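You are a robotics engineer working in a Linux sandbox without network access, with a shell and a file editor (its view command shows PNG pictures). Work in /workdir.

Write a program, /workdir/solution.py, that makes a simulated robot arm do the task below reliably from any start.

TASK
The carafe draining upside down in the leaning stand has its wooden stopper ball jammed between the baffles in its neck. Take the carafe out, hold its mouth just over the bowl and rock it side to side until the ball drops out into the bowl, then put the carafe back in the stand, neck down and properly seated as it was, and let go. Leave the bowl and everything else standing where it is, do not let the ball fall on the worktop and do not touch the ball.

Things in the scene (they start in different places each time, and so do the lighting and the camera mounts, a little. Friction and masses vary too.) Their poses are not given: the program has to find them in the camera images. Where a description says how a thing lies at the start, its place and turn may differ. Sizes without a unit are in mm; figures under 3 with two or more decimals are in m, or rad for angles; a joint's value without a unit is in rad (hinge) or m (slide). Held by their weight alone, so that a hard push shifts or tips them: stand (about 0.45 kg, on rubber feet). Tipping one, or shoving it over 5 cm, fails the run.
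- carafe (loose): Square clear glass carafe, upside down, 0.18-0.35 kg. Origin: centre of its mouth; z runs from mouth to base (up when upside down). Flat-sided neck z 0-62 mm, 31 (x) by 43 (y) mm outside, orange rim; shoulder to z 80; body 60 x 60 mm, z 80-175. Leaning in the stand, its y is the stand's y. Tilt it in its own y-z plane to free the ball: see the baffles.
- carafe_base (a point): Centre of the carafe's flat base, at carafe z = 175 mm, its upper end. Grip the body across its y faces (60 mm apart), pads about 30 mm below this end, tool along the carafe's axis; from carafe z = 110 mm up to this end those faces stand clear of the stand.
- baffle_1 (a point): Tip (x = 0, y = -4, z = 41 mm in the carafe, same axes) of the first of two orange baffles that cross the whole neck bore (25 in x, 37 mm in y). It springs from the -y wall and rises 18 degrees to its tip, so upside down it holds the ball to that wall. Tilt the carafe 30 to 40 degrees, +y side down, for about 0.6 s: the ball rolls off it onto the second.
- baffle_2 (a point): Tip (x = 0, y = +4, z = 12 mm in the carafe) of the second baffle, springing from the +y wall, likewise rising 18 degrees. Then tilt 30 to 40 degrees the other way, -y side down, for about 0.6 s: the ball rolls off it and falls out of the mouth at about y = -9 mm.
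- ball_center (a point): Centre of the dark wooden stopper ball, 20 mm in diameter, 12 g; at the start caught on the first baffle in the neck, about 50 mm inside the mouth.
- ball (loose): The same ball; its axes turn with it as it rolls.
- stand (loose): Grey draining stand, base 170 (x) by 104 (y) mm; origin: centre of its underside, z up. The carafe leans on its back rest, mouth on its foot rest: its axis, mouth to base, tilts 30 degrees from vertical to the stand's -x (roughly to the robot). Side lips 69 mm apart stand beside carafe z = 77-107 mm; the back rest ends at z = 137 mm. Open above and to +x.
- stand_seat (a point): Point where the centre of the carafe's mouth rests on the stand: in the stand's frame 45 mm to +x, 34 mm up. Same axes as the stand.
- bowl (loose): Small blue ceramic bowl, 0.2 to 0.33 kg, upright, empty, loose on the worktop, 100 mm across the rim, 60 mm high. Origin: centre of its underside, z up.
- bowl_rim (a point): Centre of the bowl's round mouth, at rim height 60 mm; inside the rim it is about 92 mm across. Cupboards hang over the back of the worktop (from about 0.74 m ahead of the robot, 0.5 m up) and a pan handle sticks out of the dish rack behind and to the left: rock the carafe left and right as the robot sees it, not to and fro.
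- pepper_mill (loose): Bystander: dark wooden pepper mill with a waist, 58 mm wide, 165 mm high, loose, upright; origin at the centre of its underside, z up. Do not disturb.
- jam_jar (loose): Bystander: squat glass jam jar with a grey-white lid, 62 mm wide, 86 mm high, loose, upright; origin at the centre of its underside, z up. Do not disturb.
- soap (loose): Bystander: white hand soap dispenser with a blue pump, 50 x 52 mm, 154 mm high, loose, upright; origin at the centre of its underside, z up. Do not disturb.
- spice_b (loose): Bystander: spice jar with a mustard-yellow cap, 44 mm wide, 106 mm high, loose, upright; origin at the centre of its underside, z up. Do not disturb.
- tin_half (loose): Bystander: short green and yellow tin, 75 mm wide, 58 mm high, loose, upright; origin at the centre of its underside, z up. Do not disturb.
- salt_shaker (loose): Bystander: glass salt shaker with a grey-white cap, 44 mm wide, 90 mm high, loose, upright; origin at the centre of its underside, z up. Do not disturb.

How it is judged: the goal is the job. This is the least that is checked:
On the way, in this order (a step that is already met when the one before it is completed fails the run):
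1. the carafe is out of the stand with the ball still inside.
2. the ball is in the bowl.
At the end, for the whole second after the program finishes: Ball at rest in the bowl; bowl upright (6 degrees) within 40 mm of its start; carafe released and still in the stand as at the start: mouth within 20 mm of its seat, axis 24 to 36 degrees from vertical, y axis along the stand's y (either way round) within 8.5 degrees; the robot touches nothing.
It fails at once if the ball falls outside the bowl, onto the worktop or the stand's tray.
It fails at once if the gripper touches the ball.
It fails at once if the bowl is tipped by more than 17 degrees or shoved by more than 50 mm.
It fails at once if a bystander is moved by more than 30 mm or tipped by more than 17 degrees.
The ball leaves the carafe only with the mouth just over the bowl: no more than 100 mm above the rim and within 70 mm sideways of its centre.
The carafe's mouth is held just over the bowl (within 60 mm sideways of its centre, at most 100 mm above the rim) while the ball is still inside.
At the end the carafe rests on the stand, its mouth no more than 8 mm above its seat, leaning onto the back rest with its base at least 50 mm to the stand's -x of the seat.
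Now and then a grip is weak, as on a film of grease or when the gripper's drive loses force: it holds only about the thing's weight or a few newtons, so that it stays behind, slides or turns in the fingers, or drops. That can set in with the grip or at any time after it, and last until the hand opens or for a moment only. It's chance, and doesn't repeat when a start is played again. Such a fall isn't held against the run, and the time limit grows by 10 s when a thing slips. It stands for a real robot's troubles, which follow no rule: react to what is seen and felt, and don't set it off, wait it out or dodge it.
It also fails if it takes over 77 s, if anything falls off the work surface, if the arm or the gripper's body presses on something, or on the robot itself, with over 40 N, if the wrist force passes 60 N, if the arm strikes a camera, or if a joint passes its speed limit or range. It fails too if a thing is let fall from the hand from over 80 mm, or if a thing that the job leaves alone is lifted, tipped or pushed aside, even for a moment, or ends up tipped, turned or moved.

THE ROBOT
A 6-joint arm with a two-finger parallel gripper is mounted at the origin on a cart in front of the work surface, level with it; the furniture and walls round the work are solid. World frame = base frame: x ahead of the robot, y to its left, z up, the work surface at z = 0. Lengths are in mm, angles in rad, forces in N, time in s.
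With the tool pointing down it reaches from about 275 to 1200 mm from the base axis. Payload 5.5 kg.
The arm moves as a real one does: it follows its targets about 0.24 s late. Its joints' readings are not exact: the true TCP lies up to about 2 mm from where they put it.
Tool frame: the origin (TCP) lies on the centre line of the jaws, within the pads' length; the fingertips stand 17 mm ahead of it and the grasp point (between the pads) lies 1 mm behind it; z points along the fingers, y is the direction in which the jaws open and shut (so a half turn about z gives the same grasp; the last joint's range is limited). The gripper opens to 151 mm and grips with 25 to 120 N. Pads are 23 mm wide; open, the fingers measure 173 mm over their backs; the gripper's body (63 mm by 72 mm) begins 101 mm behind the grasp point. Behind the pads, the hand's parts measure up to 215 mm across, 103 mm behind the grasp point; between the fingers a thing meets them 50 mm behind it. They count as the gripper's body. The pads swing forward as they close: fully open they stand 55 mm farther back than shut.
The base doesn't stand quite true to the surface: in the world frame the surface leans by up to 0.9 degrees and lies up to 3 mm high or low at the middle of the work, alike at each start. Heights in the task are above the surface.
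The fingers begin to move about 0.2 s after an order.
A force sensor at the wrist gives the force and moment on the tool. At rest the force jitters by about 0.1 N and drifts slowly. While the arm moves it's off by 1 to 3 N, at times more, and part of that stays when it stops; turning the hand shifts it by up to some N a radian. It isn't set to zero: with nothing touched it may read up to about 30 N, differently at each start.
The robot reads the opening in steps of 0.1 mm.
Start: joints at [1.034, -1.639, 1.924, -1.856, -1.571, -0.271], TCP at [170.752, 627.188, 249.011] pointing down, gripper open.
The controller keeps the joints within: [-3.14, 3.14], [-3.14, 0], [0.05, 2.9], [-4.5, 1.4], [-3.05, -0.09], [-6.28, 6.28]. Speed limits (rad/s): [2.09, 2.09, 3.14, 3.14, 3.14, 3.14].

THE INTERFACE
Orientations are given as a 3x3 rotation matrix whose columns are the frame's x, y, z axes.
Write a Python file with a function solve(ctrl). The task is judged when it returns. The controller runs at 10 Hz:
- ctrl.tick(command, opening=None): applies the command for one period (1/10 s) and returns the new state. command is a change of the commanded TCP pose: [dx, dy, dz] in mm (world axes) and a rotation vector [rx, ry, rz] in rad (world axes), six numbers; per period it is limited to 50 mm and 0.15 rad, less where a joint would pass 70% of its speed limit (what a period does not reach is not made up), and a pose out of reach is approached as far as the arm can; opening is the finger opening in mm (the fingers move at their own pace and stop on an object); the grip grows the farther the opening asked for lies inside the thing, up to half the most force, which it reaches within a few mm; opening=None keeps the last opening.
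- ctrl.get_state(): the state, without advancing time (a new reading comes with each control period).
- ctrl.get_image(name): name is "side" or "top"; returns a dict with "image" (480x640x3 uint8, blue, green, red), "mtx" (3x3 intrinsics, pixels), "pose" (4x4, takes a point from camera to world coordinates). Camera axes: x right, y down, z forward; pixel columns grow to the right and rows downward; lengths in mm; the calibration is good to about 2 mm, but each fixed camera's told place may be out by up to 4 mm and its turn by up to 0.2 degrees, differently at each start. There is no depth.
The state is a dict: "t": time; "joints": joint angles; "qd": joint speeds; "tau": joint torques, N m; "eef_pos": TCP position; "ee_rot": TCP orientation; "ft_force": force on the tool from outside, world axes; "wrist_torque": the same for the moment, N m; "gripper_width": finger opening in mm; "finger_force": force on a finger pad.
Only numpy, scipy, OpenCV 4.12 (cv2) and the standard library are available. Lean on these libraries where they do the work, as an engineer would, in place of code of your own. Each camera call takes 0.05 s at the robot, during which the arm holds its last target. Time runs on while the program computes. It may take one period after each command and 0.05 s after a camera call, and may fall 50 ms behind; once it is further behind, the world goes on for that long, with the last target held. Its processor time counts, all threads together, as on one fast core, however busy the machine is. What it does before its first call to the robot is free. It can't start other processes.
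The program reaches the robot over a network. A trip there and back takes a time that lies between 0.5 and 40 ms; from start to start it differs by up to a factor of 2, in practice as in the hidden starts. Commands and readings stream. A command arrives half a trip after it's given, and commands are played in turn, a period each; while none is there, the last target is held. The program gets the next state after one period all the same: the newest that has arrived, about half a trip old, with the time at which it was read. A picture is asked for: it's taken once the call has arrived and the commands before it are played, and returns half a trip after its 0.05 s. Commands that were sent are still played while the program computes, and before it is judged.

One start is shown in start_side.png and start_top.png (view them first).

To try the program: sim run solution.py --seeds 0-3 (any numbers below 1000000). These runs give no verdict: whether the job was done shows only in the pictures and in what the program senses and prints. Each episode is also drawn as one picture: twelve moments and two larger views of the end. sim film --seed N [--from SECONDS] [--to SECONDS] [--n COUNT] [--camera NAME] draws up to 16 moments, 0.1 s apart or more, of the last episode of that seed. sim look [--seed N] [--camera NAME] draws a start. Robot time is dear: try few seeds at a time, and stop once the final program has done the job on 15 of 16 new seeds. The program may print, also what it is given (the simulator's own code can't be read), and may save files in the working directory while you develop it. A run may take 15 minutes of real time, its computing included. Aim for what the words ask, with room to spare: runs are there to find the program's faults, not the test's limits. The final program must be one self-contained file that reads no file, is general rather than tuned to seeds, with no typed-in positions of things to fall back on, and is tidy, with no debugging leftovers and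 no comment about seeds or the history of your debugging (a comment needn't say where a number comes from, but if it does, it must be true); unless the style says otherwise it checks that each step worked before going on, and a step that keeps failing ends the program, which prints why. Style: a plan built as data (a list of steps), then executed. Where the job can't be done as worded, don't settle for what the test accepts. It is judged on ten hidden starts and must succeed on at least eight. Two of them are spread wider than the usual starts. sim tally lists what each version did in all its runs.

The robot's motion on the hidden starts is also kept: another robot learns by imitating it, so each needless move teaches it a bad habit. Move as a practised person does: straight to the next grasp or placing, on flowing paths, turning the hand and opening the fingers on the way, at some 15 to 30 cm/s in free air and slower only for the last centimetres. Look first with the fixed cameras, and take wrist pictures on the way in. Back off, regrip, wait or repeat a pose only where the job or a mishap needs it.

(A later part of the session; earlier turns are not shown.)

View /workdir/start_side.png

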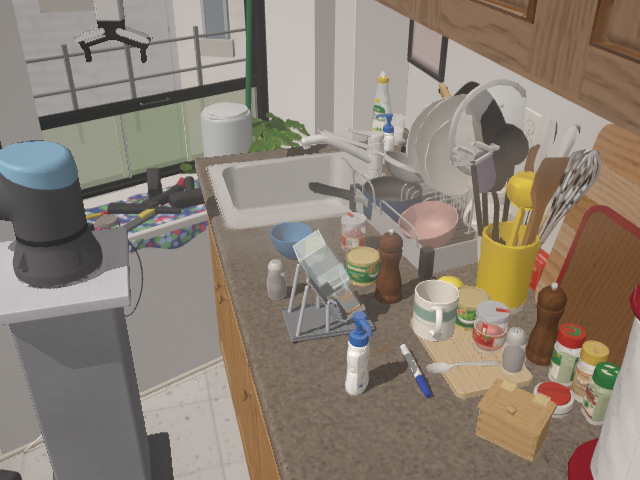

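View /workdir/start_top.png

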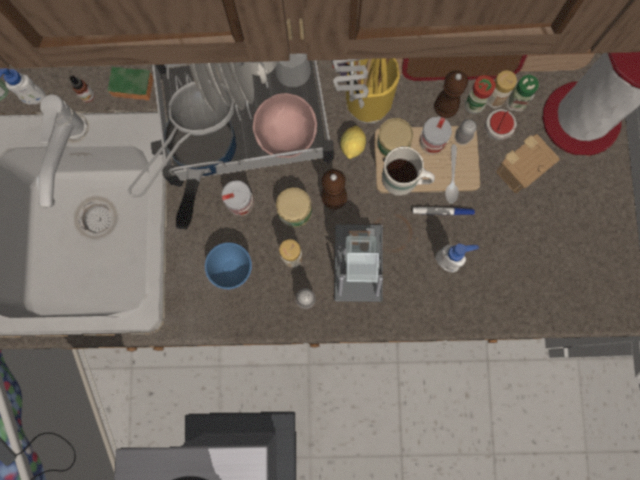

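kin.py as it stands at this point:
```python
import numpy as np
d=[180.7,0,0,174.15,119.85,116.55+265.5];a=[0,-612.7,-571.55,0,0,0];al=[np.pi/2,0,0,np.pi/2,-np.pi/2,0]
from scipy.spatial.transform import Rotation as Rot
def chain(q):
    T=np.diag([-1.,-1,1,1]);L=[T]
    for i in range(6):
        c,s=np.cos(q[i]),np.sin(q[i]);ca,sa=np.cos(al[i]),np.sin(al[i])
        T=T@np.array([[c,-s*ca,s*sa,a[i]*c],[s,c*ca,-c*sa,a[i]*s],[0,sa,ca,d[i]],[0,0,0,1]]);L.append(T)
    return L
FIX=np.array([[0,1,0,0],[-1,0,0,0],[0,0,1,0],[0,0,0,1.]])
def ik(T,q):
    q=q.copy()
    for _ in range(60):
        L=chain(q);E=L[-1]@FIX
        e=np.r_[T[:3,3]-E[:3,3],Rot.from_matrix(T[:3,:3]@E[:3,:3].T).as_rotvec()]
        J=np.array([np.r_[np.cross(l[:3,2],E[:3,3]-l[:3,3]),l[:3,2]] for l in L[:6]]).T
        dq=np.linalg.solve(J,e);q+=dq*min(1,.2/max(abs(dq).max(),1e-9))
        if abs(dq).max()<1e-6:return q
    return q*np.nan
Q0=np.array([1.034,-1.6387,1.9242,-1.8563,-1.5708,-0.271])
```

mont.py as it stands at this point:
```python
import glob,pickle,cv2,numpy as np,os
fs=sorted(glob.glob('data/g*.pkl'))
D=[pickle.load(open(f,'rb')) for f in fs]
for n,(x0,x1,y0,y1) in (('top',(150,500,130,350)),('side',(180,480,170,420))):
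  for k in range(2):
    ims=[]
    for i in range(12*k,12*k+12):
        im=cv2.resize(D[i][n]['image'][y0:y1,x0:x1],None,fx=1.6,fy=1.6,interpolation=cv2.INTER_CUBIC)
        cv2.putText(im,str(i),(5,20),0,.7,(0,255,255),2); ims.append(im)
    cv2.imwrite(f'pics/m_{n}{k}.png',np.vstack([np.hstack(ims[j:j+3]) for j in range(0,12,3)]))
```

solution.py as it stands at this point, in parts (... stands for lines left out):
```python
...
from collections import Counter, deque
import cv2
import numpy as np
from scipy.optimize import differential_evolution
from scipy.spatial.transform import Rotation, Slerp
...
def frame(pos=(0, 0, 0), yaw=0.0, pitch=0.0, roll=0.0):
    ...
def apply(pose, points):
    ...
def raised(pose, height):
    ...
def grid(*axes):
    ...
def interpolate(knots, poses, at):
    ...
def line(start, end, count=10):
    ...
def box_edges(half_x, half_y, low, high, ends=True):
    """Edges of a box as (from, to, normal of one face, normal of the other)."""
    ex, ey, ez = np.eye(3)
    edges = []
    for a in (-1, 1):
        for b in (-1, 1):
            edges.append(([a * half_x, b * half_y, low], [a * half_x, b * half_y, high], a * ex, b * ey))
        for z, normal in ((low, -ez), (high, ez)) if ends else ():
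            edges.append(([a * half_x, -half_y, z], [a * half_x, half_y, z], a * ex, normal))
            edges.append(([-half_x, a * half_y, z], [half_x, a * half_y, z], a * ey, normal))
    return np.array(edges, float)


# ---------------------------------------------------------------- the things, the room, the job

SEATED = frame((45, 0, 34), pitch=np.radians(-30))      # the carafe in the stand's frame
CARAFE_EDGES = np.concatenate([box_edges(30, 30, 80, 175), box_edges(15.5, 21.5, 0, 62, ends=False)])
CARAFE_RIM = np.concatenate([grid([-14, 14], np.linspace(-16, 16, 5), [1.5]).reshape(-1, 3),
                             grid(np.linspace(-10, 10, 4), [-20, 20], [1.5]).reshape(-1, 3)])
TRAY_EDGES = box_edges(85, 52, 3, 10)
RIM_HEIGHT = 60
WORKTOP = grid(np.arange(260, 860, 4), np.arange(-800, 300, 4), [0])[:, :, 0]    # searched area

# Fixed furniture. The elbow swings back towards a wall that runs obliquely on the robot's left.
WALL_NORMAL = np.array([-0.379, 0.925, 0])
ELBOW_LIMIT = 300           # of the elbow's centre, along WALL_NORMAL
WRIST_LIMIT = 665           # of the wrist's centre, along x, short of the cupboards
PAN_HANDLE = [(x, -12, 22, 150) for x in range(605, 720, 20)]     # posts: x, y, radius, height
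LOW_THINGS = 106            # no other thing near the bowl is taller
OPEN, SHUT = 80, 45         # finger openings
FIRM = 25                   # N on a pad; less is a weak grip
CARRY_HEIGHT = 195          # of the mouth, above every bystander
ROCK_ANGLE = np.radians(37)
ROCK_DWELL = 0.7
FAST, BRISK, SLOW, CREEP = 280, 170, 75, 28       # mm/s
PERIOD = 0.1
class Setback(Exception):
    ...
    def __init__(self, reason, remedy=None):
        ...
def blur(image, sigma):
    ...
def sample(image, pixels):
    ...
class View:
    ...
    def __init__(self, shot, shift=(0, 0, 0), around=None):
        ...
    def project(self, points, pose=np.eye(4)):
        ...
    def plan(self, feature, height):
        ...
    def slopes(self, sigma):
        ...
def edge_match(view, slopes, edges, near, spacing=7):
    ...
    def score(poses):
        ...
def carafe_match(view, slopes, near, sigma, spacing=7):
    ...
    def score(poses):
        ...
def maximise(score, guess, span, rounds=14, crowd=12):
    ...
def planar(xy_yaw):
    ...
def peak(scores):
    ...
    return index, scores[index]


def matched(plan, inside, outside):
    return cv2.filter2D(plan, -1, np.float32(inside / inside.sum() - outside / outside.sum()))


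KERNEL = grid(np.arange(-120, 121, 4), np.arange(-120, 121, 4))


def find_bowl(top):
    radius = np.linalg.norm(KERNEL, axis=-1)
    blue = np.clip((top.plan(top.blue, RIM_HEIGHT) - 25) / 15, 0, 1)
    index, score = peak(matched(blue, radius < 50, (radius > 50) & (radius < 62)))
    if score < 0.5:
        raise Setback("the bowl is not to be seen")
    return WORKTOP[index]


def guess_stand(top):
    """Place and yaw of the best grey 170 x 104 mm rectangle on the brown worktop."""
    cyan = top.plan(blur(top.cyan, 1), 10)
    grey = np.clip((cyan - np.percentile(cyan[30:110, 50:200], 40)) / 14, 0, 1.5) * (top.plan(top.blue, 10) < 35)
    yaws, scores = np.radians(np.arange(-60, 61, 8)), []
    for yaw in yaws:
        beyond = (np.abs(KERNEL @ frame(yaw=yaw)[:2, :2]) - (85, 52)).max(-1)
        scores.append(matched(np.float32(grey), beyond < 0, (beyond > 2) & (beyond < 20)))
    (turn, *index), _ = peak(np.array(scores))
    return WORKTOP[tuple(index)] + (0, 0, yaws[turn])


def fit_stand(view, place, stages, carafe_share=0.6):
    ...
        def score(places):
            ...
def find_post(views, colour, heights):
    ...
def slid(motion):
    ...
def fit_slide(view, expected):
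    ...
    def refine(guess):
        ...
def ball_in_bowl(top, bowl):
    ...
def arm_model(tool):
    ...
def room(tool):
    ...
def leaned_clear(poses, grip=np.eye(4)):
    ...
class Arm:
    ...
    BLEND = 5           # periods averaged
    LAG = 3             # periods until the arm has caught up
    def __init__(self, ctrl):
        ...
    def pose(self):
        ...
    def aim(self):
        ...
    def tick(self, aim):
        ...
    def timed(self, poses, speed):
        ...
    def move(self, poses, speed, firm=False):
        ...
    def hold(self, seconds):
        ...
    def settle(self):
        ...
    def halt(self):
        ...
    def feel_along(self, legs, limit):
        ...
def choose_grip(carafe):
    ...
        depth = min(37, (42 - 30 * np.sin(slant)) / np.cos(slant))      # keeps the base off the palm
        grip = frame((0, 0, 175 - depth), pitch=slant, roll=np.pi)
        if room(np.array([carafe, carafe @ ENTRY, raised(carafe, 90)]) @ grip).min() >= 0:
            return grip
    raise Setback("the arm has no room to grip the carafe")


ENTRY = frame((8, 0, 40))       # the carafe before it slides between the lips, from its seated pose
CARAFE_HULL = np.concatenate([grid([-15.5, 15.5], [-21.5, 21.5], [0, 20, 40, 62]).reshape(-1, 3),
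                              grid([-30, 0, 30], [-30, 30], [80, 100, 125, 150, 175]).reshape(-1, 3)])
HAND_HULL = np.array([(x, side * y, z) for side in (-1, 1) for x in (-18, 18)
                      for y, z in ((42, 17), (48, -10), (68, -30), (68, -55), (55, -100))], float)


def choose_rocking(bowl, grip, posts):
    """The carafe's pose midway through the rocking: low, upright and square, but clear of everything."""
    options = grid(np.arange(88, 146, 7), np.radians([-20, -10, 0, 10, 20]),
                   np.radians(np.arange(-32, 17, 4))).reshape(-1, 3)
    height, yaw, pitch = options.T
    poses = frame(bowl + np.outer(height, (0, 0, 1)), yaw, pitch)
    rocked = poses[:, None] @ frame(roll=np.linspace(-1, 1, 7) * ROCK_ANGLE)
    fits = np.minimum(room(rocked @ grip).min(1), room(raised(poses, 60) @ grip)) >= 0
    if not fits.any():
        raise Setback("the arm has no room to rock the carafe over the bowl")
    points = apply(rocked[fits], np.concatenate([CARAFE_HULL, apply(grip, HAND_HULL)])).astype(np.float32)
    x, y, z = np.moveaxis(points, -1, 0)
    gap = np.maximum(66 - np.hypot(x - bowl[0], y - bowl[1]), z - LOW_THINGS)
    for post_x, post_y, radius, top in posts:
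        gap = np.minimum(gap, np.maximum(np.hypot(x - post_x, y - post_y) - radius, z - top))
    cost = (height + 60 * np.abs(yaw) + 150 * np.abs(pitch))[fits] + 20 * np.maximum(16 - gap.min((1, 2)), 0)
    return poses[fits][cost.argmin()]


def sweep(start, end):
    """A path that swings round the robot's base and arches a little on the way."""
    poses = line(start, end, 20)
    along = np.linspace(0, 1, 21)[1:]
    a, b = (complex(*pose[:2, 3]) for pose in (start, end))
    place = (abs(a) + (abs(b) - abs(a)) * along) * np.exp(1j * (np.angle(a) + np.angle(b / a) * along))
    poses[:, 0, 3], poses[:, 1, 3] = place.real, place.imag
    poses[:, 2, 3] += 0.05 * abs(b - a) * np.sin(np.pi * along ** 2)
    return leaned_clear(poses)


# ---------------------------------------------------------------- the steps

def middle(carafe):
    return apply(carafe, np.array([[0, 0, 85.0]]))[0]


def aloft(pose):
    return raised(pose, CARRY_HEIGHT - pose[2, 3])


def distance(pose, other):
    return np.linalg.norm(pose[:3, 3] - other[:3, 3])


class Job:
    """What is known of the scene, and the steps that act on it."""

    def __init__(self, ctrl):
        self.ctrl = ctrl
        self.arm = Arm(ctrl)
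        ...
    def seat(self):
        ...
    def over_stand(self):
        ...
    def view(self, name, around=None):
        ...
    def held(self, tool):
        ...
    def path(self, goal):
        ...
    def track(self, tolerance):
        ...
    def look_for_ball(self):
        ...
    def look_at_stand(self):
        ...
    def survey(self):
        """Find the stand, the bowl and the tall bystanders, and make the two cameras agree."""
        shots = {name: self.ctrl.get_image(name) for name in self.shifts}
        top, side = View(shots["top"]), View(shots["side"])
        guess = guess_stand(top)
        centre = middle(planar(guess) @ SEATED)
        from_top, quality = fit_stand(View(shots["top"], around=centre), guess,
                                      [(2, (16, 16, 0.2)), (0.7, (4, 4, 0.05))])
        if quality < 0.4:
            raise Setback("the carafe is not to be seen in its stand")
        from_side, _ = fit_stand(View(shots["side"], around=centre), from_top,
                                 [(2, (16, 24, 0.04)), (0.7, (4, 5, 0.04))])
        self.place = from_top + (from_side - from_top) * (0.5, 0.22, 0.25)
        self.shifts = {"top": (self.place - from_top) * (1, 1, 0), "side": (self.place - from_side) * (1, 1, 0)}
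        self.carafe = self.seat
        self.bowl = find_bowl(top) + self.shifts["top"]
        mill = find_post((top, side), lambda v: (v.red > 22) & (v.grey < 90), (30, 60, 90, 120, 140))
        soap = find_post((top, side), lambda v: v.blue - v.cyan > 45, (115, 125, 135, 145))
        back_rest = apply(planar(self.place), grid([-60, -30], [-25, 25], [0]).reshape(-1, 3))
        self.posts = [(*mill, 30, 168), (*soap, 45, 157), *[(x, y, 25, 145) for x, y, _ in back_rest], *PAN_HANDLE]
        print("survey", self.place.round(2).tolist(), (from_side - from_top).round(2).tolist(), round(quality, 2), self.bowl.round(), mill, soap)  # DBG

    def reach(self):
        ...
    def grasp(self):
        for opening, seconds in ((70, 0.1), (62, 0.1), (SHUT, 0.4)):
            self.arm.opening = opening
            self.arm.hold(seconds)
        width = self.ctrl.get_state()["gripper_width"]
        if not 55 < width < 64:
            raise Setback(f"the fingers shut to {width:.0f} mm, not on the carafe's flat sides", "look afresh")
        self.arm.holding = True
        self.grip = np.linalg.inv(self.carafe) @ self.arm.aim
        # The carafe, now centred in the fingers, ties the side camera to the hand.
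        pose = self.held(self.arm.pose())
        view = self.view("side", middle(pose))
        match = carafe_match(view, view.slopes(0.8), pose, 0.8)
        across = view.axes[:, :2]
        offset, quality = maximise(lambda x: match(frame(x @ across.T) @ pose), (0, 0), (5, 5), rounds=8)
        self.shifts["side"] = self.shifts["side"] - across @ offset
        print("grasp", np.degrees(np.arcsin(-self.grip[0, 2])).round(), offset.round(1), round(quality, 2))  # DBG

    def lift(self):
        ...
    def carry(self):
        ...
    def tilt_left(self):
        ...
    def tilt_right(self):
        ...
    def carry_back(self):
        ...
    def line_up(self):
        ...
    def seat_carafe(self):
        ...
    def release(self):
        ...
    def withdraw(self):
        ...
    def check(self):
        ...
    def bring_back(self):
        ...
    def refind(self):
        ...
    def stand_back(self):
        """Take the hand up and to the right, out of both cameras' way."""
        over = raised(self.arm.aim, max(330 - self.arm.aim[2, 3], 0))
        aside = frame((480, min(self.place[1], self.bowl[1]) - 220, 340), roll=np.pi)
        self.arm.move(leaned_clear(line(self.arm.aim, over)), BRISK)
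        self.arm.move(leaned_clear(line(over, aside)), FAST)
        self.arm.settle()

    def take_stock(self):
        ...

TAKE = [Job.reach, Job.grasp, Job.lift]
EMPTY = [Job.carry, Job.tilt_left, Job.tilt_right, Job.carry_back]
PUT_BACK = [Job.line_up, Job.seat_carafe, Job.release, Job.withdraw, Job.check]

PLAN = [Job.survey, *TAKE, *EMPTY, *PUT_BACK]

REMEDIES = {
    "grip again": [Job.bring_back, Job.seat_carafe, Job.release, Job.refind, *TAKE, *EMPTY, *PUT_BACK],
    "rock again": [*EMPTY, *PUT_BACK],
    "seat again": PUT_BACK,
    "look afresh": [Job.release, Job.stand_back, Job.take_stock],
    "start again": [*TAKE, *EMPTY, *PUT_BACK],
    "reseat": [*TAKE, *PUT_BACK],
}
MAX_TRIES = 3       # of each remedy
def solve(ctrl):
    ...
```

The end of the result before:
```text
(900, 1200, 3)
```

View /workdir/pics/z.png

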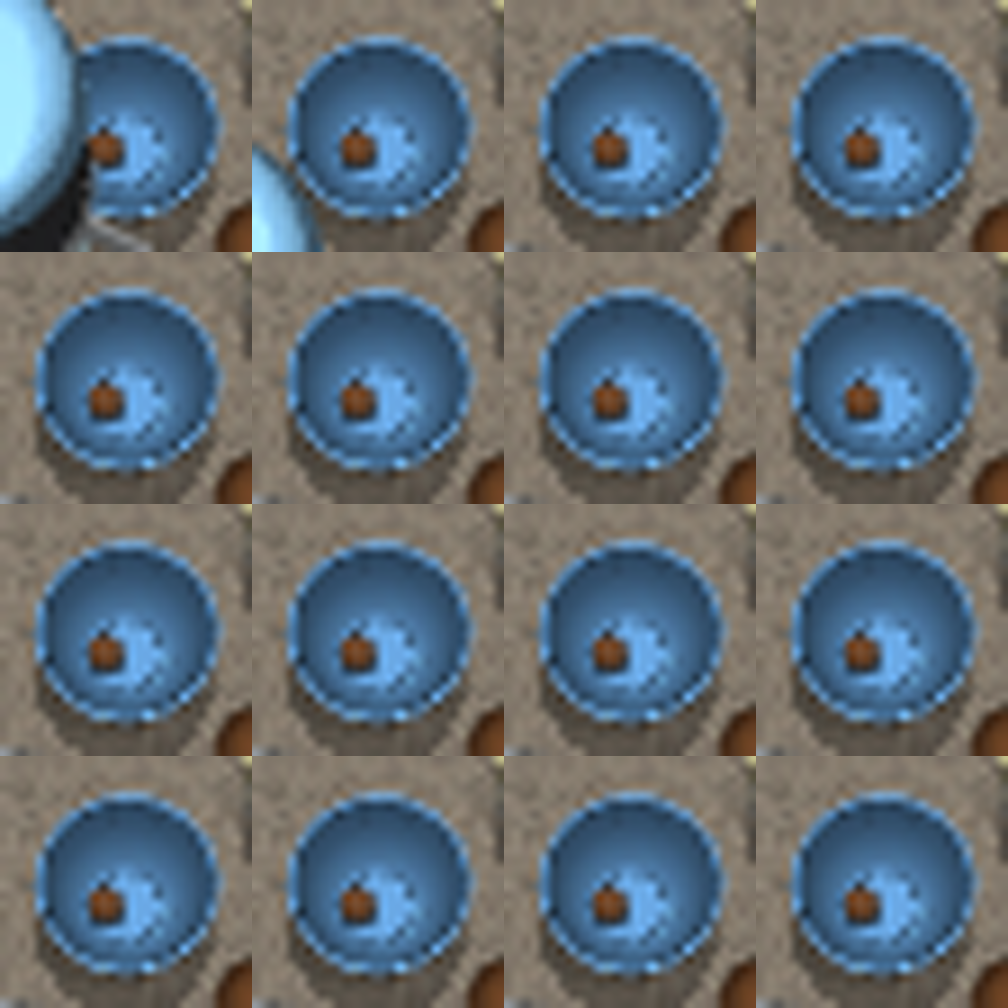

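```bash
cd /workdir; python3 - <<'E'
s=open('solution.py').read()
def rep(a,b):
    global s
    assert s.count(a)==1,a
    s=s.replace(a,b)
i=s.index("def sweep");j=s.index("# ---------------------------------------------------------------- the steps")
s=s[:i]+'''def sweep(start, end):
    """A direct path, bowed outwards where it passes the robot's base and arched a little."""
    poses = line(start, end, 20)
    along = np.linspace(0, 1, 21)[1:]
    first, last = np.hypot(*start[:2, 3]), np.hypot(*end[:2, 3])
    radius = np.hypot(*poses[:, :2, 3].T)
    least = np.minimum(first + (last - first) * along, 580)
    poses[:, :2, 3] *= np.maximum(least / radius, 1)[:, None]
    poses[:, 2, 3] += 0.04 * distance(start, end) * np.sin(np.pi * along ** 2)
    return leaned_clear(poses)


'''+s[j:]
d='''def distance(pose, other):
    return np.linalg.norm(pose[:3, 3] - other[:3, 3])


'''
rep(d,'');rep("def grid(",d+"def grid(")
rep("frame((480, min(self.place[1], self.bowl[1]) - 220, 340), roll=np.pi)","frame((self.place[0] + 60, min(self.place[1], self.bowl[1]) - 200, 380), roll=np.pi)")
open('solution.py','w').write(s)
E
cat > t10.py <<'E'
import solution as S,io,contextlib
from solution import *
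import kin
rng=np.random.default_rng(1)
class C:
    def __init__(s):
        s.q=kin.Q0.copy();s.T=kin.chain(s.q)[-1]@kin.FIX;s.Q=[s.q];s.t=0;s.E=[];s.D=[]
    def get_state(s):return dict(t=s.t,eef_pos=s.T[:3,3].copy(),ee_rot=s.T[:3,:3].copy(),ft_force=np.zeros(3),finger_force=60,gripper_width=59)
    def tick(s,d,o):
        s.T[:3,3]+=d[:3];s.T[:3,:3]=Rotation.from_rotvec(d[3:]).as_matrix()@s.T[:3,:3];s.t+=.1;s.D.append(np.linalg.norm(d[3:]))
        s.q=kin.ik(s.T,s.q);s.Q.append(s.q);s.E.append(arm_model(s.T));return s.get_state()
Job.track=lambda s,t:False;Job.look_for_ball=lambda s:True
W=[]
for k in range(60):
    p=np.array([rng.uniform(440,670),rng.uniform(-520,-60),rng.uniform(-.7,.7)])
    while 1:
        b=np.array([rng.uniform(420,700),rng.uniform(-560,50),0])
        if np.hypot(*(b-p)[:2])>140:break
    c=C();j=Job(c);j.place=p;j.bowl=b;j.carafe=j.seat;j.posts=PAN_HANDLE
    try:
        with contextlib.redirect_stdout(io.StringIO()):
            for st in [Job.reach,Job.lift,*EMPTY,*PUT_BACK[:-1]]:st(j)
    except Setback as e:print(p,b,e);continue
    Q=np.array(c.Q);r=(np.abs(np.diff(Q,axis=0))*10/[2.09,2.09,3.14,3.14,3.14,3.14]).max()
    w=[r,max(e[1]@WALL_NORMAL for e in c.E),max(e[2][0] for e in c.E),Q[:,2].max(),Q[:,4].max(),Q[:,4].min(),max(c.D),c.t,np.degrees(np.arcsin(-j.grip[0,2])),Rotation.from_matrix(j.rocking[:3,:3]).as_euler('ZYX',degrees=True)[1]];W.append(w)
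    if r>.62 or w[1]>306 or w[2]>680:print(p.round(2),b.round(),np.round(w,2))
np.set_printoptions(suppress=True);print(np.max(W,0).round(2),np.min(W,0).round(2))
E
OMP_NUM_THREADS=1 python3 t10.py
```

```text
[  0.49 304.4  663.01   2.5   -0.89  -2.04   0.09  19.5   36.     4.  ] [  0.3  270.38 487.29   2.15  -1.57  -2.3    0.09  15.    -0.   -28.  ]
```

```bash
cd /workdir; python3 - <<'E'
s=open('solution.py').read()
def rep(a,b):
    global s
    assert s.count(a)==1,a
    s=s.replace(a,b)
rep('''def guess_stand(top):
    """Place and yaw of the best grey 170 x 104 mm rectangle on the brown worktop."""''','''def stand_guesses(top):
    """Place and yaw of the three best grey 170 x 104 mm rectangles on the brown worktop."""''')
rep('''    (turn, *index), _ = peak(np.array(scores))
    return WORKTOP[tuple(index)] + (0, 0, yaws[turn])
''','''    scores = np.array(scores)
    for _ in range(3):
        (turn, row, column), _ = peak(scores)
        yield WORKTOP[row, column] + (0, 0, yaws[turn])
        scores[:, np.linalg.norm(WORKTOP - WORKTOP[row, column], axis=-1) < 60] = -1
''')
i=s.index("        guess = guess_stand(top)");j=s.index("        from_side, _ =")
s=s[:i]+'''        for guess in stand_guesses(top):
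            centre = middle(planar(guess) @ SEATED)
            from_top, quality = fit_stand(View(shots["top"], around=centre), guess,
                                          [(2, (16, 16, 0.2)), (0.7, (4, 4, 0.05))])
            if quality > 0.48:
                break
        else:
            raise Setback("the carafe is not to be seen in its stand", "survey again")
'''+s[j:]
rep('REMEDIES = {\n','REMEDIES = {\n    "survey again": PLAN,\n')
rep("offset, quality = maximise","offset, _ = maximise")
e='ENTRY = frame((8, 0, 40))       # the carafe before it slides between the lips, from its seated pose\n'
rep(e,'');rep("CARAFE_EDGES = ",e.replace("))       #","))                               #").replace("the carafe before it slides between the lips, from its seated pose","from there to just above the lips")+"CARAFE_EDGES = ")
i=s.index("CARAFE_HULL = ");j=s.index("def choose_rocking");h=s[i:j].rstrip()+"\n";s=s[:i]+s[j:]
rep("TRAY_EDGES = ",h+"TRAY_EDGES = ")
k="KERNEL = grid(np.arange(-120, 121, 4), np.arange(-120, 121, 4))"
rep(k+"\n\n\n","");rep("    # searched area\n","    # searched area\n"+k+"                 # offsets on that grid\n")
open('dbg_version.py','w').write(s)
s=''.join(l for l in s.splitlines(True) if not l.rstrip().endswith('# DBG'))
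open('solution.py','w').write(s)
E
cat > t11.py <<'E'
from solution import *
import glob,pickle
Q=[]
for f in sorted(glob.glob('data/g*.pkl')):
    d=pickle.load(open(f,'rb'))
    Q.append([fit_stand(View(d['top'],around=middle(planar(g)@SEATED)),g,[(2,(16,16,.2)),(.7,(4,4,.05))])[1] for g in stand_guesses(View(d['top']))])
print(np.min(Q,0),np.max(Q,0))
E
OMP_NUM_THREADS=1 python3 t11.py; cat solution.py
```

```text
[0.57900125 0.18121314 0.16411664] [0.71749079 0.43161291 0.43525529]
"""Free the stopper ball from the draining carafe into the bowl and put the carafe back.

Poses are 4x4 matrices in the world frame; lengths are in mm and angles in rad.
The job is the list PLAN at the end of this file; solve() executes it.
"""
from collections import Counter, deque

import cv2
import numpy as np
from scipy.optimize import differential_evolution
from scipy.spatial.transform import Rotation, Slerp

cv2.setNumThreads(1)


# ---------------------------------------------------------------- geometry

def frame(pos=(0, 0, 0), yaw=0.0, pitch=0.0, roll=0.0):
    """A pose, or a stack of poses if any argument is an array."""
    pos = np.asarray(pos, float)
    angles = np.stack(np.broadcast_arrays(yaw, pitch, roll), -1).astype(float)
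    rot = Rotation.from_euler("ZYX", angles.reshape(-1, 3)).as_matrix()
    pose = np.zeros(np.broadcast_shapes(pos.shape[:-1], angles.shape[:-1]) + (4, 4))
    pose[..., :3, :3] = rot.reshape(angles.shape[:-1] + (3, 3))
    pose[..., :3, 3] = pos
    pose[..., 3, 3] = 1
    return pose


def apply(pose, points):
    return points @ np.swapaxes(pose[..., :3, :3], -1, -2) + pose[..., None, :3, 3]


def raised(pose, height):
    return frame((0, 0, height)) @ pose


def distance(pose, other):
    return np.linalg.norm(pose[:3, 3] - other[:3, 3])


def grid(*axes):
    return np.stack(np.meshgrid(*axes, indexing="ij"), -1).astype(float)


def interpolate(knots, poses, at):
    out = frame(np.stack([np.interp(at, knots, x) for x in poses[:, :3, 3].T], -1))
    out[:, :3, :3] = Slerp(knots, Rotation.from_matrix(poses[:, :3, :3]))(at).as_matrix()
    return out


def line(start, end, count=10):
    return interpolate([0, 1], np.array([start, end]), np.linspace(0, 1, count + 1)[1:])


def box_edges(half_x, half_y, low, high, ends=True):
    """Edges of a box as (from, to, normal of one face, normal of the other)."""
    ex, ey, ez = np.eye(3)
    edges = []
    for a in (-1, 1):
        for b in (-1, 1):
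            edges.append(([a * half_x, b * half_y, low], [a * half_x, b * half_y, high], a * ex, b * ey))
        for z, normal in ((low, -ez), (high, ez)) if ends else ():
            edges.append(([a * half_x, -half_y, z], [a * half_x, half_y, z], a * ex, normal))
            edges.append(([-half_x, a * half_y, z], [half_x, a * half_y, z], a * ey, normal))
    return np.array(edges, float)


# ---------------------------------------------------------------- the things, the room, the job

SEATED = frame((45, 0, 34), pitch=np.radians(-30))      # the carafe in the stand's frame
ENTRY = frame((8, 0, 40))                               # from there to just above the lips
CARAFE_EDGES = np.concatenate([box_edges(30, 30, 80, 175), box_edges(15.5, 21.5, 0, 62, ends=False)])
CARAFE_RIM = np.concatenate([grid([-14, 14], np.linspace(-16, 16, 5), [1.5]).reshape(-1, 3),
                             grid(np.linspace(-10, 10, 4), [-20, 20], [1.5]).reshape(-1, 3)])
CARAFE_HULL = np.concatenate([grid([-15.5, 15.5], [-21.5, 21.5], [0, 20, 40, 62]).reshape(-1, 3),
                              grid([-30, 0, 30], [-30, 30], [80, 100, 125, 150, 175]).reshape(-1, 3)])
HAND_HULL = np.array([(x, side * y, z) for side in (-1, 1) for x in (-18, 18)
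                      for y, z in ((42, 17), (48, -10), (68, -30), (68, -55), (55, -100))], float)
TRAY_EDGES = box_edges(85, 52, 3, 10)
RIM_HEIGHT = 60
WORKTOP = grid(np.arange(260, 860, 4), np.arange(-800, 300, 4), [0])[:, :, 0]    # searched area
KERNEL = grid(np.arange(-120, 121, 4), np.arange(-120, 121, 4))                 # offsets on that grid

# Fixed furniture. The elbow swings back towards a wall that runs obliquely on the robot's left.
WALL_NORMAL = np.array([-0.379, 0.925, 0])
ELBOW_LIMIT = 300           # of the elbow's centre, along WALL_NORMAL
WRIST_LIMIT = 665           # of the wrist's centre, along x, short of the cupboards
PAN_HANDLE = [(x, -12, 22, 150) for x in range(605, 720, 20)]     # posts: x, y, radius, height
LOW_THINGS = 106            # no other thing near the bowl is taller

OPEN, SHUT = 80, 45         # finger openings
FIRM = 25                   # N on a pad; less is a weak grip
CARRY_HEIGHT = 195          # of the mouth, above every bystander
ROCK_ANGLE = np.radians(37)
ROCK_DWELL = 0.7
FAST, BRISK, SLOW, CREEP = 280, 170, 75, 28       # mm/s
PERIOD = 0.1


class Setback(Exception):
    """A step did not work. `remedy` is the key in REMEDIES of the plan to go on with; None ends the job."""

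    def __init__(self, reason, remedy=None):
        super().__init__(reason)
        self.remedy = remedy


# ---------------------------------------------------------------- vision

def blur(image, sigma):
    return cv2.GaussianBlur(image, (0, 0), sigma)


def sample(image, pixels):
    table = pixels.reshape(-1, pixels.shape[-2], 2).astype(np.float32)
    return cv2.remap(image, table, None, cv2.INTER_LINEAR).reshape(pixels.shape[:-1] + image.shape[2:])


class View:
    """A picture with its projection; `shift` corrects the camera's told place."""

    def __init__(self, shot, shift=(0, 0, 0), around=None):
        pose = frame(shift) @ np.asarray(shot["pose"])
        self.axes, self.eye = pose[:3, :3], pose[:3, 3]
        self.matrix = np.asarray(shot["mtx"]) @ np.linalg.inv(pose)[:3]
        image = shot["image"]
        if around is not None:
            corner = np.round(self.project(around[None])[0]) - 110
            image = cv2.getRectSubPix(image, (221, 221), tuple(corner + 110))
            self.matrix[:2] -= np.outer(corner, self.matrix[2])
        blue, green, red = cv2.split(image.astype(np.float32))
        self.grey = (blue + green + red) / 3
        scale = 150 / (self.grey + 30)
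        self.cyan = (0.7 * green + 0.3 * blue - red) * scale
        self.blue = (1.3 * blue - 0.3 * green - red) * scale
        self.red = (red - green) * scale

    def project(self, points, pose=np.eye(4)):
        h = apply(self.matrix @ pose, points)
        return h[..., :2] / h[..., 2:]

    def plan(self, feature, height):
        """The feature as it would lie on the worktop's grid at a height."""
        return sample(feature, self.project(WORKTOP + (0, 0, height)))

    def slopes(self, sigma):
        channels = [60 * np.log(self.grey + 20), self.cyan]
        return cv2.merge([cv2.Sobel(blur(c, sigma), -1, dx, 1 - dx, scale=sigma ** 0.5 / 8)
                          for c in channels for dx in (1, 0)])


def edge_match(view, slopes, edges, near, spacing=7):
    """A function that scores poses (close to `near`) by how well the edges lie on the picture's."""
    eye = apply(np.linalg.inv(near), view.eye[None])[0]
    points, inward, outline = [], [], []
    for start, end, face_a, face_b in edges:
        facing = int(face_a @ (eye - start) > 0) + int(face_b @ (eye - start) > 0)
        if not facing:
            continue
        a, b, inside = view.project(np.array([start, end, start - face_a - face_b]), near)
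        normal = np.array([b[1] - a[1], a[0] - b[0]])
        normal *= np.sign(normal @ (inside - a)) / np.linalg.norm(normal)
        count = int(np.linalg.norm(end - start) / spacing)
        points.append(start + np.outer((np.arange(count) + 0.5) / count, end - start))
        inward += [normal] * count
        outline += [facing == 1] * count
    points, (nx, ny), outline = np.concatenate(points), np.float32(inward).T, np.float32(outline)

    def score(poses):
        s = sample(slopes, view.project(points, poses))
        contrast = np.abs(s[..., 0] * nx + s[..., 1] * ny)
        cooler = s[..., 2] * nx + s[..., 3] * ny        # glass and stand are less red than the room
        return (contrast / (contrast + 4) + outline * cooler / (np.abs(cooler) + 4)).mean(-1)
    return score


def carafe_match(view, slopes, near, sigma, spacing=7):
    edges = edge_match(view, slopes, CARAFE_EDGES, near, spacing)
    orange = blur(view.red, sigma) - blur(view.red, sigma + 2)

    def score(poses):
        rim = sample(orange, view.project(CARAFE_RIM, poses))
        return edges(poses) + 0.3 * (rim / (np.abs(rim) + 6)).mean(-1)
    return score


def maximise(score, guess, span, rounds=14, crowd=12):
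    guess, span = np.asarray(guess, float), np.asarray(span, float)
    best = differential_evolution(lambda x: -score(x.T), list(zip(guess - span, guess + span)),
                                  x0=guess, popsize=crowd, maxiter=rounds, tol=0, polish=False,
                                  vectorized=True, updating="deferred", seed=0)
    return best.x, -best.fun


def planar(xy_yaw):
    return frame(xy_yaw * (1, 1, 0), yaw=xy_yaw[..., 2])


def peak(scores):
    index = np.unravel_index(scores.argmax(), scores.shape)
    return index, scores[index]


def matched(plan, inside, outside):
    return cv2.filter2D(plan, -1, np.float32(inside / inside.sum() - outside / outside.sum()))


def find_bowl(top):
    radius = np.linalg.norm(KERNEL, axis=-1)
    blue = np.clip((top.plan(top.blue, RIM_HEIGHT) - 25) / 15, 0, 1)
    index, score = peak(matched(blue, radius < 50, (radius > 50) & (radius < 62)))
    if score < 0.5:
        raise Setback("the bowl is not to be seen")
    return WORKTOP[index]


def stand_guesses(top):
    """Place and yaw of the three best grey 170 x 104 mm rectangles on the brown worktop."""
    cyan = top.plan(blur(top.cyan, 1), 10)
    grey = np.clip((cyan - np.percentile(cyan[30:110, 50:200], 40)) / 14, 0, 1.5) * (top.plan(top.blue, 10) < 35)
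    yaws, scores = np.radians(np.arange(-60, 61, 8)), []
    for yaw in yaws:
        beyond = (np.abs(KERNEL @ frame(yaw=yaw)[:2, :2]) - (85, 52)).max(-1)
        scores.append(matched(np.float32(grey), beyond < 0, (beyond > 2) & (beyond < 20)))
    scores = np.array(scores)
    for _ in range(3):
        (turn, row, column), _ = peak(scores)
        yield WORKTOP[row, column] + (0, 0, yaws[turn])
        scores[:, np.linalg.norm(WORKTOP - WORKTOP[row, column], axis=-1) < 60] = -1


def fit_stand(view, place, stages, carafe_share=0.6):
    """Refine x, y and yaw of the stand from its tray and from the carafe seated in it."""
    for sigma, span in stages:
        slopes = view.slopes(sigma)
        carafe = carafe_match(view, slopes, planar(place) @ SEATED, sigma)
        tray = edge_match(view, slopes, TRAY_EDGES, planar(place))

        def score(places):
            poses = planar(places)
            return carafe_share * carafe(poses @ SEATED) + (1 - carafe_share) * tray(poses)
        place, quality = maximise(score, place, span, rounds=18)
    return place, quality


def find_post(views, colour, heights):
    """Where an upright thing stands that has the colour at these heights in both views."""
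    seen = [np.mean([view.plan(blur(np.float32(colour(view)), 2), h) for h in heights], 0) for view in views]
    reachable = WORKTOP[..., 0] < 770
    index, _ = peak(blur((seen[0] + 0.1) * (seen[1] + 0.1), 2) * reachable)
    return WORKTOP[index][:2]


def slid(motion):
    """A slide along the carafe's x and z and a turn about its y, as the pads allow."""
    pivot = frame((0, 0, 100))
    return pivot @ frame(motion[..., [0, 0, 1]] * (1, 0, 1), pitch=motion[..., 2]) @ np.linalg.inv(pivot)


def fit_slide(view, expected):
    """How the carafe has slid and turned from the expected pose, and the quality of that fit."""
    coarse, fine = view.slopes(1.6), view.slopes(0.8)
    found = []
    for centre in (-0.1, 0.2, 0.5):
        motions = grid(np.arange(-24, 17, 4), np.arange(-48, 9, 4),
                       centre + np.arange(-0.125, 0.13, 0.05)).reshape(-1, 3)
        motions[:, 0] -= 40 * np.sin(motions[:, 2])         # it turns about the pads
        match = carafe_match(view, coarse, expected @ slid(motions.mean(0)), 1.6, spacing=14)
        found.append(np.c_[motions, match(expected @ slid(motions))])
    found = np.concatenate(found)

    def refine(guess):
        match = carafe_match(view, fine, expected @ slid(guess), 0.8)
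        return maximise(lambda m: match(expected @ slid(m)), guess, (4, 5, 0.06), rounds=9)

    fits = [refine(np.zeros(3))]
    tried = [np.zeros(3)]
    for guess in found[np.argsort(-found[:, 3])[:40], :3]:
        if (np.abs((guess - tried) * (1, 1, 90)).max(1) > 5).all():
            fits.append(refine(guess))
            tried.append(guess)
        if len(fits) in (1, 6):         # the best guess is the expected pose, or enough were tried
            break
    return max(fits, key=lambda fit: fit[1])


def ball_in_bowl(top, bowl):
    """True if the ball is seen in the bowl, False if the bowl is seen empty, None if it is hidden."""
    across = np.arange(-44, 45, 2)
    patch = grid(across, across, [0])[:, :, 0]
    blue = sample(top.blue, top.project(patch + bowl + (0, 0, 30)))
    radius = np.linalg.norm(patch, axis=-1)
    spot = radius[12:-12, 12:-12]
    brown = cv2.filter2D(np.float32(blue < 15), -1, np.float32((spot < 7) / (spot < 7).sum()))
    ring = (spot > 14) & (spot < 19)
    blue_round = cv2.filter2D(np.float32(blue > 28), -1, np.float32(ring / ring.sum()))
    if ((brown > 0.6) & (blue_round > 0.7) & (radius < 32)).any():
        return True
    return False if (blue[radius < 32] > 28).mean() > 0.97 else None


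# ---------------------------------------------------------------- the arm

def arm_model(tool):
    """Base and shoulder angles, elbow centre and wrist centre for tool poses."""
    upper, fore, offset = 612.7, 571.55, 174.15
    axis = tool[..., :3, 2]
    wrist = tool[..., :3, 3] - 382 * axis
    x, y = wrist[..., 0], wrist[..., 1]
    pan = np.arctan2(y, x) - np.arcsin(np.minimum(offset / np.hypot(x, y), 1))
    ahead = np.stack([np.cos(pan), np.sin(pan), 0 * pan], -1)
    left = np.cross((0, 0, 1), ahead)
    link = np.cross(axis, left)
    forearm_end = wrist - 119.85 * link / np.linalg.norm(link, axis=-1, keepdims=True)
    out, up = (forearm_end * ahead).sum(-1), forearm_end[..., 2] - 180.7
    reach = np.hypot(out, up)
    lift = np.arctan2(up, out) + np.arccos(np.clip((reach ** 2 + upper ** 2 - fore ** 2) / (2 * reach * upper), -1, 1))
    elbow = upper * np.cos(lift)[..., None] * ahead + 176 * left
    return np.stack([pan, lift], -1), elbow, wrist


def room(tool):
    """How far the arm keeps inside its limits towards the wall and the cupboards."""
    _, elbow, wrist = arm_model(tool)
    return np.minimum(ELBOW_LIMIT - elbow @ WALL_NORMAL, WRIST_LIMIT - wrist[..., 0])


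def leaned_clear(poses, grip=np.eye(4)):
    """The poses, each leaned about its origin just enough for the tool at `grip` to have room."""
    leans = frame(pitch=np.radians(sorted(range(-45, 46), key=abs)))
    options = np.repeat(poses[:, None], len(leans), 1)
    options[..., :3, :3] = leans[:, :3, :3] @ options[..., :3, :3]
    return options[np.arange(len(poses)), np.minimum(room(options @ grip), 0).argmax(1)]


class Arm:
    """Streams tool poses through a moving average, so that one move flows into the next."""
    BLEND = 5           # periods averaged
    LAG = 3             # periods until the arm has caught up
< truncated lines 342-409 >
...t`, halt and return that force."""
        free = np.mean(self.forces, 0)
        for poses, speed in [*legs, (None, None)]:
            for pose in self.timed(poses, speed) if speed else [self.aim] * (self.BLEND + 1):
                push = self.tick(pose)["ft_force"] - free
                if np.linalg.norm(push) > limit:
                    self.halt()
                    return push
        return None


# ---------------------------------------------------------------- planning

def choose_grip(carafe):
    """The tool in the carafe's frame: along its axis, or as nearly so as the wall allows."""
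    for slant in np.radians(np.arange(0, 45, 2)):
        depth = min(37, (42 - 30 * np.sin(slant)) / np.cos(slant))      # keeps the base off the palm
        grip = frame((0, 0, 175 - depth), pitch=slant, roll=np.pi)
        if room(np.array([carafe, carafe @ ENTRY, raised(carafe, 90)]) @ grip).min() >= 0:
            return grip
    raise Setback("the arm has no room to grip the carafe")


def choose_rocking(bowl, grip, posts):
    """The carafe's pose midway through the rocking: low, upright and square, but clear of everything."""
    options = grid(np.arange(88, 146, 7), np.radians([-20, -10, 0, 10, 20]),
                   np.radians(np.arange(-32, 17, 4))).reshape(-1, 3)
    height, yaw, pitch = options.T
    poses = frame(bowl + np.outer(height, (0, 0, 1)), yaw, pitch)
    rocked = poses[:, None] @ frame(roll=np.linspace(-1, 1, 7) * ROCK_ANGLE)
    fits = np.minimum(room(rocked @ grip).min(1), room(raised(poses, 60) @ grip)) >= 0
    if not fits.any():
        raise Setback("the arm has no room to rock the carafe over the bowl")
    points = apply(rocked[fits], np.concatenate([CARAFE_HULL, apply(grip, HAND_HULL)])).astype(np.float32)
    x, y, z = np.moveaxis(points, -1, 0)
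    gap = np.maximum(66 - np.hypot(x - bowl[0], y - bowl[1]), z - LOW_THINGS)
    for post_x, post_y, radius, top in posts:
        gap = np.minimum(gap, np.maximum(np.hypot(x - post_x, y - post_y) - radius, z - top))
    cost = (height + 60 * np.abs(yaw) + 150 * np.abs(pitch))[fits] + 20 * np.maximum(16 - gap.min((1, 2)), 0)
    return poses[fits][cost.argmin()]


def sweep(start, end):
    """A direct path, bowed outwards where it passes the robot's base and arched a little."""
    poses = line(start, end, 20)
    along = np.linspace(0, 1, 21)[1:]
    first, last = np.hypot(*start[:2, 3]), np.hypot(*end[:2, 3])
    radius = np.hypot(*poses[:, :2, 3].T)
    least = np.minimum(first + (last - first) * along, 580)
    poses[:, :2, 3] *= np.maximum(least / radius, 1)[:, None]
    poses[:, 2, 3] += 0.04 * distance(start, end) * np.sin(np.pi * along ** 2)
    return leaned_clear(poses)


# ---------------------------------------------------------------- the steps

def middle(carafe):
    return apply(carafe, np.array([[0, 0, 85.0]]))[0]


def aloft(pose):
    return raised(pose, CARRY_HEIGHT - pose[2, 3])


class Job:
    """What is known of the scene, and the steps that act on it."""

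    def __init__(self, ctrl):
        self.ctrl = ctrl
        self.arm = Arm(ctrl)
        self.shifts = {"top": np.zeros(3), "side": np.zeros(3)}
        self.place = None           # x, y and yaw of the stand
        self.carafe = None          # the carafe's pose while it is not held
        self.grip = None            # the tool in the carafe's frame
        self.bowl = None
        self.posts = None           # tall things to keep clear of
        self.rocking = None         # the carafe's pose midway through the rocking
        self.ball_delivered = False

    @property
    def seat(self):
        return planar(self.place) @ SEATED

    @property
    def over_stand(self):
        return aloft(self.seat @ frame(pitch=np.radians(15)))

    def view(self, name, around=None):
        return View(self.ctrl.get_image(name), self.shifts[name], around)

    def held(self, tool):
        return tool @ np.linalg.inv(self.grip)

    def path(self, goal):
        """Tool poses that take the carafe's mouth straight to the goal."""
        return leaned_clear(line(self.held(self.arm.aim), goal), self.grip) @ self.grip

    def track(self, tolerance):
        """Look how the carafe sits in the fingers; True if it has moved by more than the tolerance."""
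        expected = self.held(self.arm.pose())
        motion, quality = fit_slide(self.view("side", middle(expected)), expected)
        moved = quality > 0.57 and np.abs(motion * (1, 1, 90)).max() > tolerance
        if moved:
            self.grip = np.linalg.inv(slid(motion)) @ self.grip
        return moved

    def look_for_ball(self):
        seen = self.ball_delivered or ball_in_bowl(self.view("top", self.bowl), self.bowl)
        self.ball_delivered = bool(seen)
        return seen

    def look_at_stand(self):
        """Find the carafe in or about its seat; True if it is properly seated."""
        motion, quality = fit_slide(self.view("side", middle(self.seat)), self.seat)
        found = quality > 0.5 and motion[:2].min() > -12        # it cannot lie inside the rests
        self.carafe = self.seat @ slid(motion) if found else None
        seated = found and distance(self.carafe, self.seat) < 8 and abs(motion[2]) < 0.06
        if seated:
            self.carafe = self.seat
        return seated

    def survey(self):
        """Find the stand, the bowl and the tall bystanders, and make the two cameras agree."""
        shots = {name: self.ctrl.get_image(name) for name in self.shifts}
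        top, side = View(shots["top"]), View(shots["side"])
        for guess in stand_guesses(top):
            centre = middle(planar(guess) @ SEATED)
            from_top, quality = fit_stand(View(shots["top"], around=centre), guess,
                                          [(2, (16, 16, 0.2)), (0.7, (4, 4, 0.05))])
            if quality > 0.48:
                break
        else:
            raise Setback("the carafe is not to be seen in its stand", "survey again")
        from_side, _ = fit_stand(View(shots["side"], around=centre), from_top,
                                 [(2, (16, 24, 0.04)), (0.7, (4, 5, 0.04))])
        self.place = from_top + (from_side - from_top) * (0.5, 0.22, 0.25)
        self.shifts = {"top": (self.place - from_top) * (1, 1, 0), "side": (self.place - from_side) * (1, 1, 0)}
        self.carafe = self.seat
        self.bowl = find_bowl(top) + self.shifts["top"]
        mill = find_post((top, side), lambda v: (v.red > 22) & (v.grey < 90), (30, 60, 90, 120, 140))
        soap = find_post((top, side), lambda v: v.blue - v.cyan > 45, (115, 125, 135, 145))
        back_rest = apply(planar(self.place), grid([-60, -30], [-25, 25], [0]).reshape(-1, 3))
        self.posts = [(*mill, 30, 168), (*soap, 45, 157), *[(x, y, 25, 145) for x, y, _ in back_rest], *PAN_HANDLE]

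    def reach(self):
        self.grip = choose_grip(self.carafe)
        grasp = self.carafe @ self.grip
        self.arm.opening = OPEN
        if distance(self.arm.aim, grasp) > 100:
            self.arm.move(sweep(self.arm.aim, raised(grasp, 85)), FAST)
            self.arm.move([raised(grasp, 25)], BRISK)
        if distance(self.arm.aim, grasp) > 3 and self.arm.feel_along([([grasp], SLOW)], 12) is not None:
            raise Setback("the hand met something on its way down", "look afresh")

    def grasp(self):
        for opening, seconds in ((70, 0.1), (62, 0.1), (SHUT, 0.4)):
            self.arm.opening = opening
            self.arm.hold(seconds)
        width = self.ctrl.get_state()["gripper_width"]
        if not 55 < width < 64:
            raise Setback(f"the fingers shut to {width:.0f} mm, not on the carafe's flat sides", "look afresh")
        self.arm.holding = True
        self.grip = np.linalg.inv(self.carafe) @ self.arm.aim
        # The carafe, now centred in the fingers, ties the side camera to the hand.
        pose = self.held(self.arm.pose())
        view = self.view("side", middle(pose))
        match = carafe_match(view, view.slopes(0.8), pose, 0.8)
        across = view.axes[:, :2]
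        offset, _ = maximise(lambda x: match(frame(x @ across.T) @ pose), (0, 0), (5, 5), rounds=8)
        self.shifts["side"] = self.shifts["side"] - across @ offset

    def lift(self):
        self.arm.move(self.path(raised(self.carafe, 15)), SLOW, firm=True)
        self.arm.move(self.path(raised(self.carafe, 85)), BRISK, firm=True)
        if self.track(4):
            raise Setback("the carafe slid in the fingers", "grip again")

    def carry(self):
        self.arm.move(self.path(self.over_stand), FAST, firm=True)
        self.rocking = choose_rocking(self.bowl, self.grip, self.posts)
        self.arm.move(self.path(aloft(self.rocking)), FAST, firm=True)
        if self.track(8):
            raise Setback("the carafe slid in the fingers", "grip again")

    def tilt_left(self):
        """With the +y side down, the ball rolls from the first baffle onto the second."""
        self.arm.move(self.path(self.rocking @ frame(roll=-ROCK_ANGLE)), FAST)
        self.arm.hold(ROCK_DWELL)
        if self.track(8):
            self.rocking = choose_rocking(self.bowl, self.grip, self.posts)

    def tilt_right(self):
        """With the -y side down, the ball rolls off the second baffle and out."""
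        self.arm.move(self.path(self.rocking @ frame(roll=ROCK_ANGLE)), FAST)
        self.arm.hold(ROCK_DWELL)

    def carry_back(self):
        self.arm.move(self.path(aloft(self.rocking)), FAST)
        self.arm.move(self.path(self.over_stand), FAST)
        self.track(6)
        self.arm.move(self.path(line(self.over_stand, self.seat @ ENTRY)[4]), BRISK)
        if self.look_for_ball() is False:
            raise Setback("the bowl is still empty", "rock again")

    def line_up(self):
        """Bring the carafe to just above the lips, allowing for any slip in the fingers."""
        self.arm.move(self.path(self.seat @ ENTRY), BRISK)
        for tolerance in (3, 4):
            if not self.track(tolerance):
                break
            self.arm.move(self.path(self.seat @ ENTRY), SLOW)
            self.arm.settle()

    def seat_carafe(self):
        """Slide the carafe down between the lips to a hair above its seat, or until it is felt to land."""
        if distance(self.held(self.arm.aim), self.seat) < 4:
            return
        goal = leaned_clear(self.seat[None], self.grip)[0]
        gap = 2 + 20 * np.linalg.norm(goal[:3, 2] - self.seat[:3, 2])     # a tilted rim reaches lower
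        near, goal = goal @ frame((5, 0, 10 + gap)), raised(goal, gap)
        legs = [([near @ self.grip], SLOW), ([goal @ self.grip], CREEP)]
        if self.held(self.arm.aim)[2, 3] < near[2, 3]:
            legs = legs[1:]
        push = self.arm.feel_along(legs, 7)
        if push is None:
            return
        self.track(3)
        miss = distance(self.held(self.arm.aim), goal)
        if miss > 14:
            sideways = self.seat[:3, 1]
            self.place = self.place + sideways * (1, 1, 0) * np.clip(push @ sideways, -3, 3)
            raise Setback(f"the carafe caught on the stand {miss:.0f} mm short of its seat", "seat again")

    def release(self):
        self.arm.holding = False
        self.arm.opening = OPEN
        self.arm.hold(0.3)

    def withdraw(self):
        self.arm.move(leaned_clear(line(self.arm.aim, raised(self.arm.aim, 90))), BRISK)
        self.arm.settle()

    def check(self):
        if not self.look_at_stand():
            raise Setback("the carafe is not properly seated", "look afresh")
        if not self.look_for_ball():
            raise Setback("the ball is not to be seen in the bowl", "look afresh")

    def bring_back(self):
        """Break off with the carafe still in the fingers and return it to the stand."""
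        if distance(self.held(self.arm.pose()), self.seat) < 60:
            self.arm.halt()
        self.track(3)
        carafe = self.held(self.arm.aim)
        if np.linalg.norm((carafe - self.seat)[:2, 3]) > 60:
            self.arm.move(self.path(aloft(carafe)), FAST)
            self.arm.move(self.path(self.over_stand), FAST)
            self.track(6)
        if distance(carafe, self.seat) > 45:
            self.line_up()

    def refind(self):
        self.arm.hold(0.2)
        self.look_at_stand()
        if self.carafe is None:
            raise Setback("the carafe is not in the stand", "look afresh")

    def stand_back(self):
        """Take the hand up and to the right, out of both cameras' way."""
        over = raised(self.arm.aim, max(330 - self.arm.aim[2, 3], 0))
        aside = frame((self.place[0] + 60, min(self.place[1], self.bowl[1]) - 200, 380), roll=np.pi)
        self.arm.move(leaned_clear(line(self.arm.aim, over)), BRISK)
        self.arm.move(leaned_clear(line(over, aside)), FAST)
        self.arm.settle()

    def take_stock(self):
        """Measure the scene again after a mishap and go on with whatever is still to do."""
        top = self.view("top")
        self.bowl = find_bowl(top)
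        place, _ = fit_stand(top, self.place, [(2, (30, 30, 0.25)), (0.7, (4, 4, 0.05))], carafe_share=0)
        if np.abs((place - self.place) * (1, 1, 60)).max() > 3:
            self.place = place
        seated, delivered = self.look_at_stand(), self.look_for_ball()
        if self.carafe is None:
            raise Setback("the carafe has fallen and is not in the stand")
        if not delivered:
            raise Setback("the ball is not in the bowl", "start again")
        if not seated:
            raise Setback("the carafe lies askew in the stand", "reseat")


# ---------------------------------------------------------------- the plan

TAKE = [Job.reach, Job.grasp, Job.lift]
EMPTY = [Job.carry, Job.tilt_left, Job.tilt_right, Job.carry_back]
PUT_BACK = [Job.line_up, Job.seat_carafe, Job.release, Job.withdraw, Job.check]

PLAN = [Job.survey, *TAKE, *EMPTY, *PUT_BACK]

REMEDIES = {
    "survey again": PLAN,
    "grip again": [Job.bring_back, Job.seat_carafe, Job.release, Job.refind, *TAKE, *EMPTY, *PUT_BACK],
    "rock again": [*EMPTY, *PUT_BACK],
    "seat again": PUT_BACK,
    "look afresh": [Job.release, Job.stand_back, Job.take_stock],
    "start again": [*TAKE, *EMPTY, *PUT_BACK],
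    "reseat": [*TAKE, *PUT_BACK],
}
MAX_TRIES = 3       # of each remedy


def solve(ctrl):
    job = Job(ctrl)
    todo, tries = deque(PLAN), Counter()
    while todo:
        step = todo.popleft()
        if step in EMPTY and job.ball_delivered:
            continue
        try:
            step(job)
        except Setback as setback:
            tries[setback.remedy] += 1
            if setback.remedy is None or tries[setback.remedy] > MAX_TRIES:
                print(f"Gave up at '{step.__name__}': {setback}.")
                return
            print(f"At '{step.__name__}' {setback}: {setback.remedy}.")
            todo = deque(REMEDIES[setback.remedy])
    print("Done: the ball is in the bowl and the carafe is back in its stand.")
```

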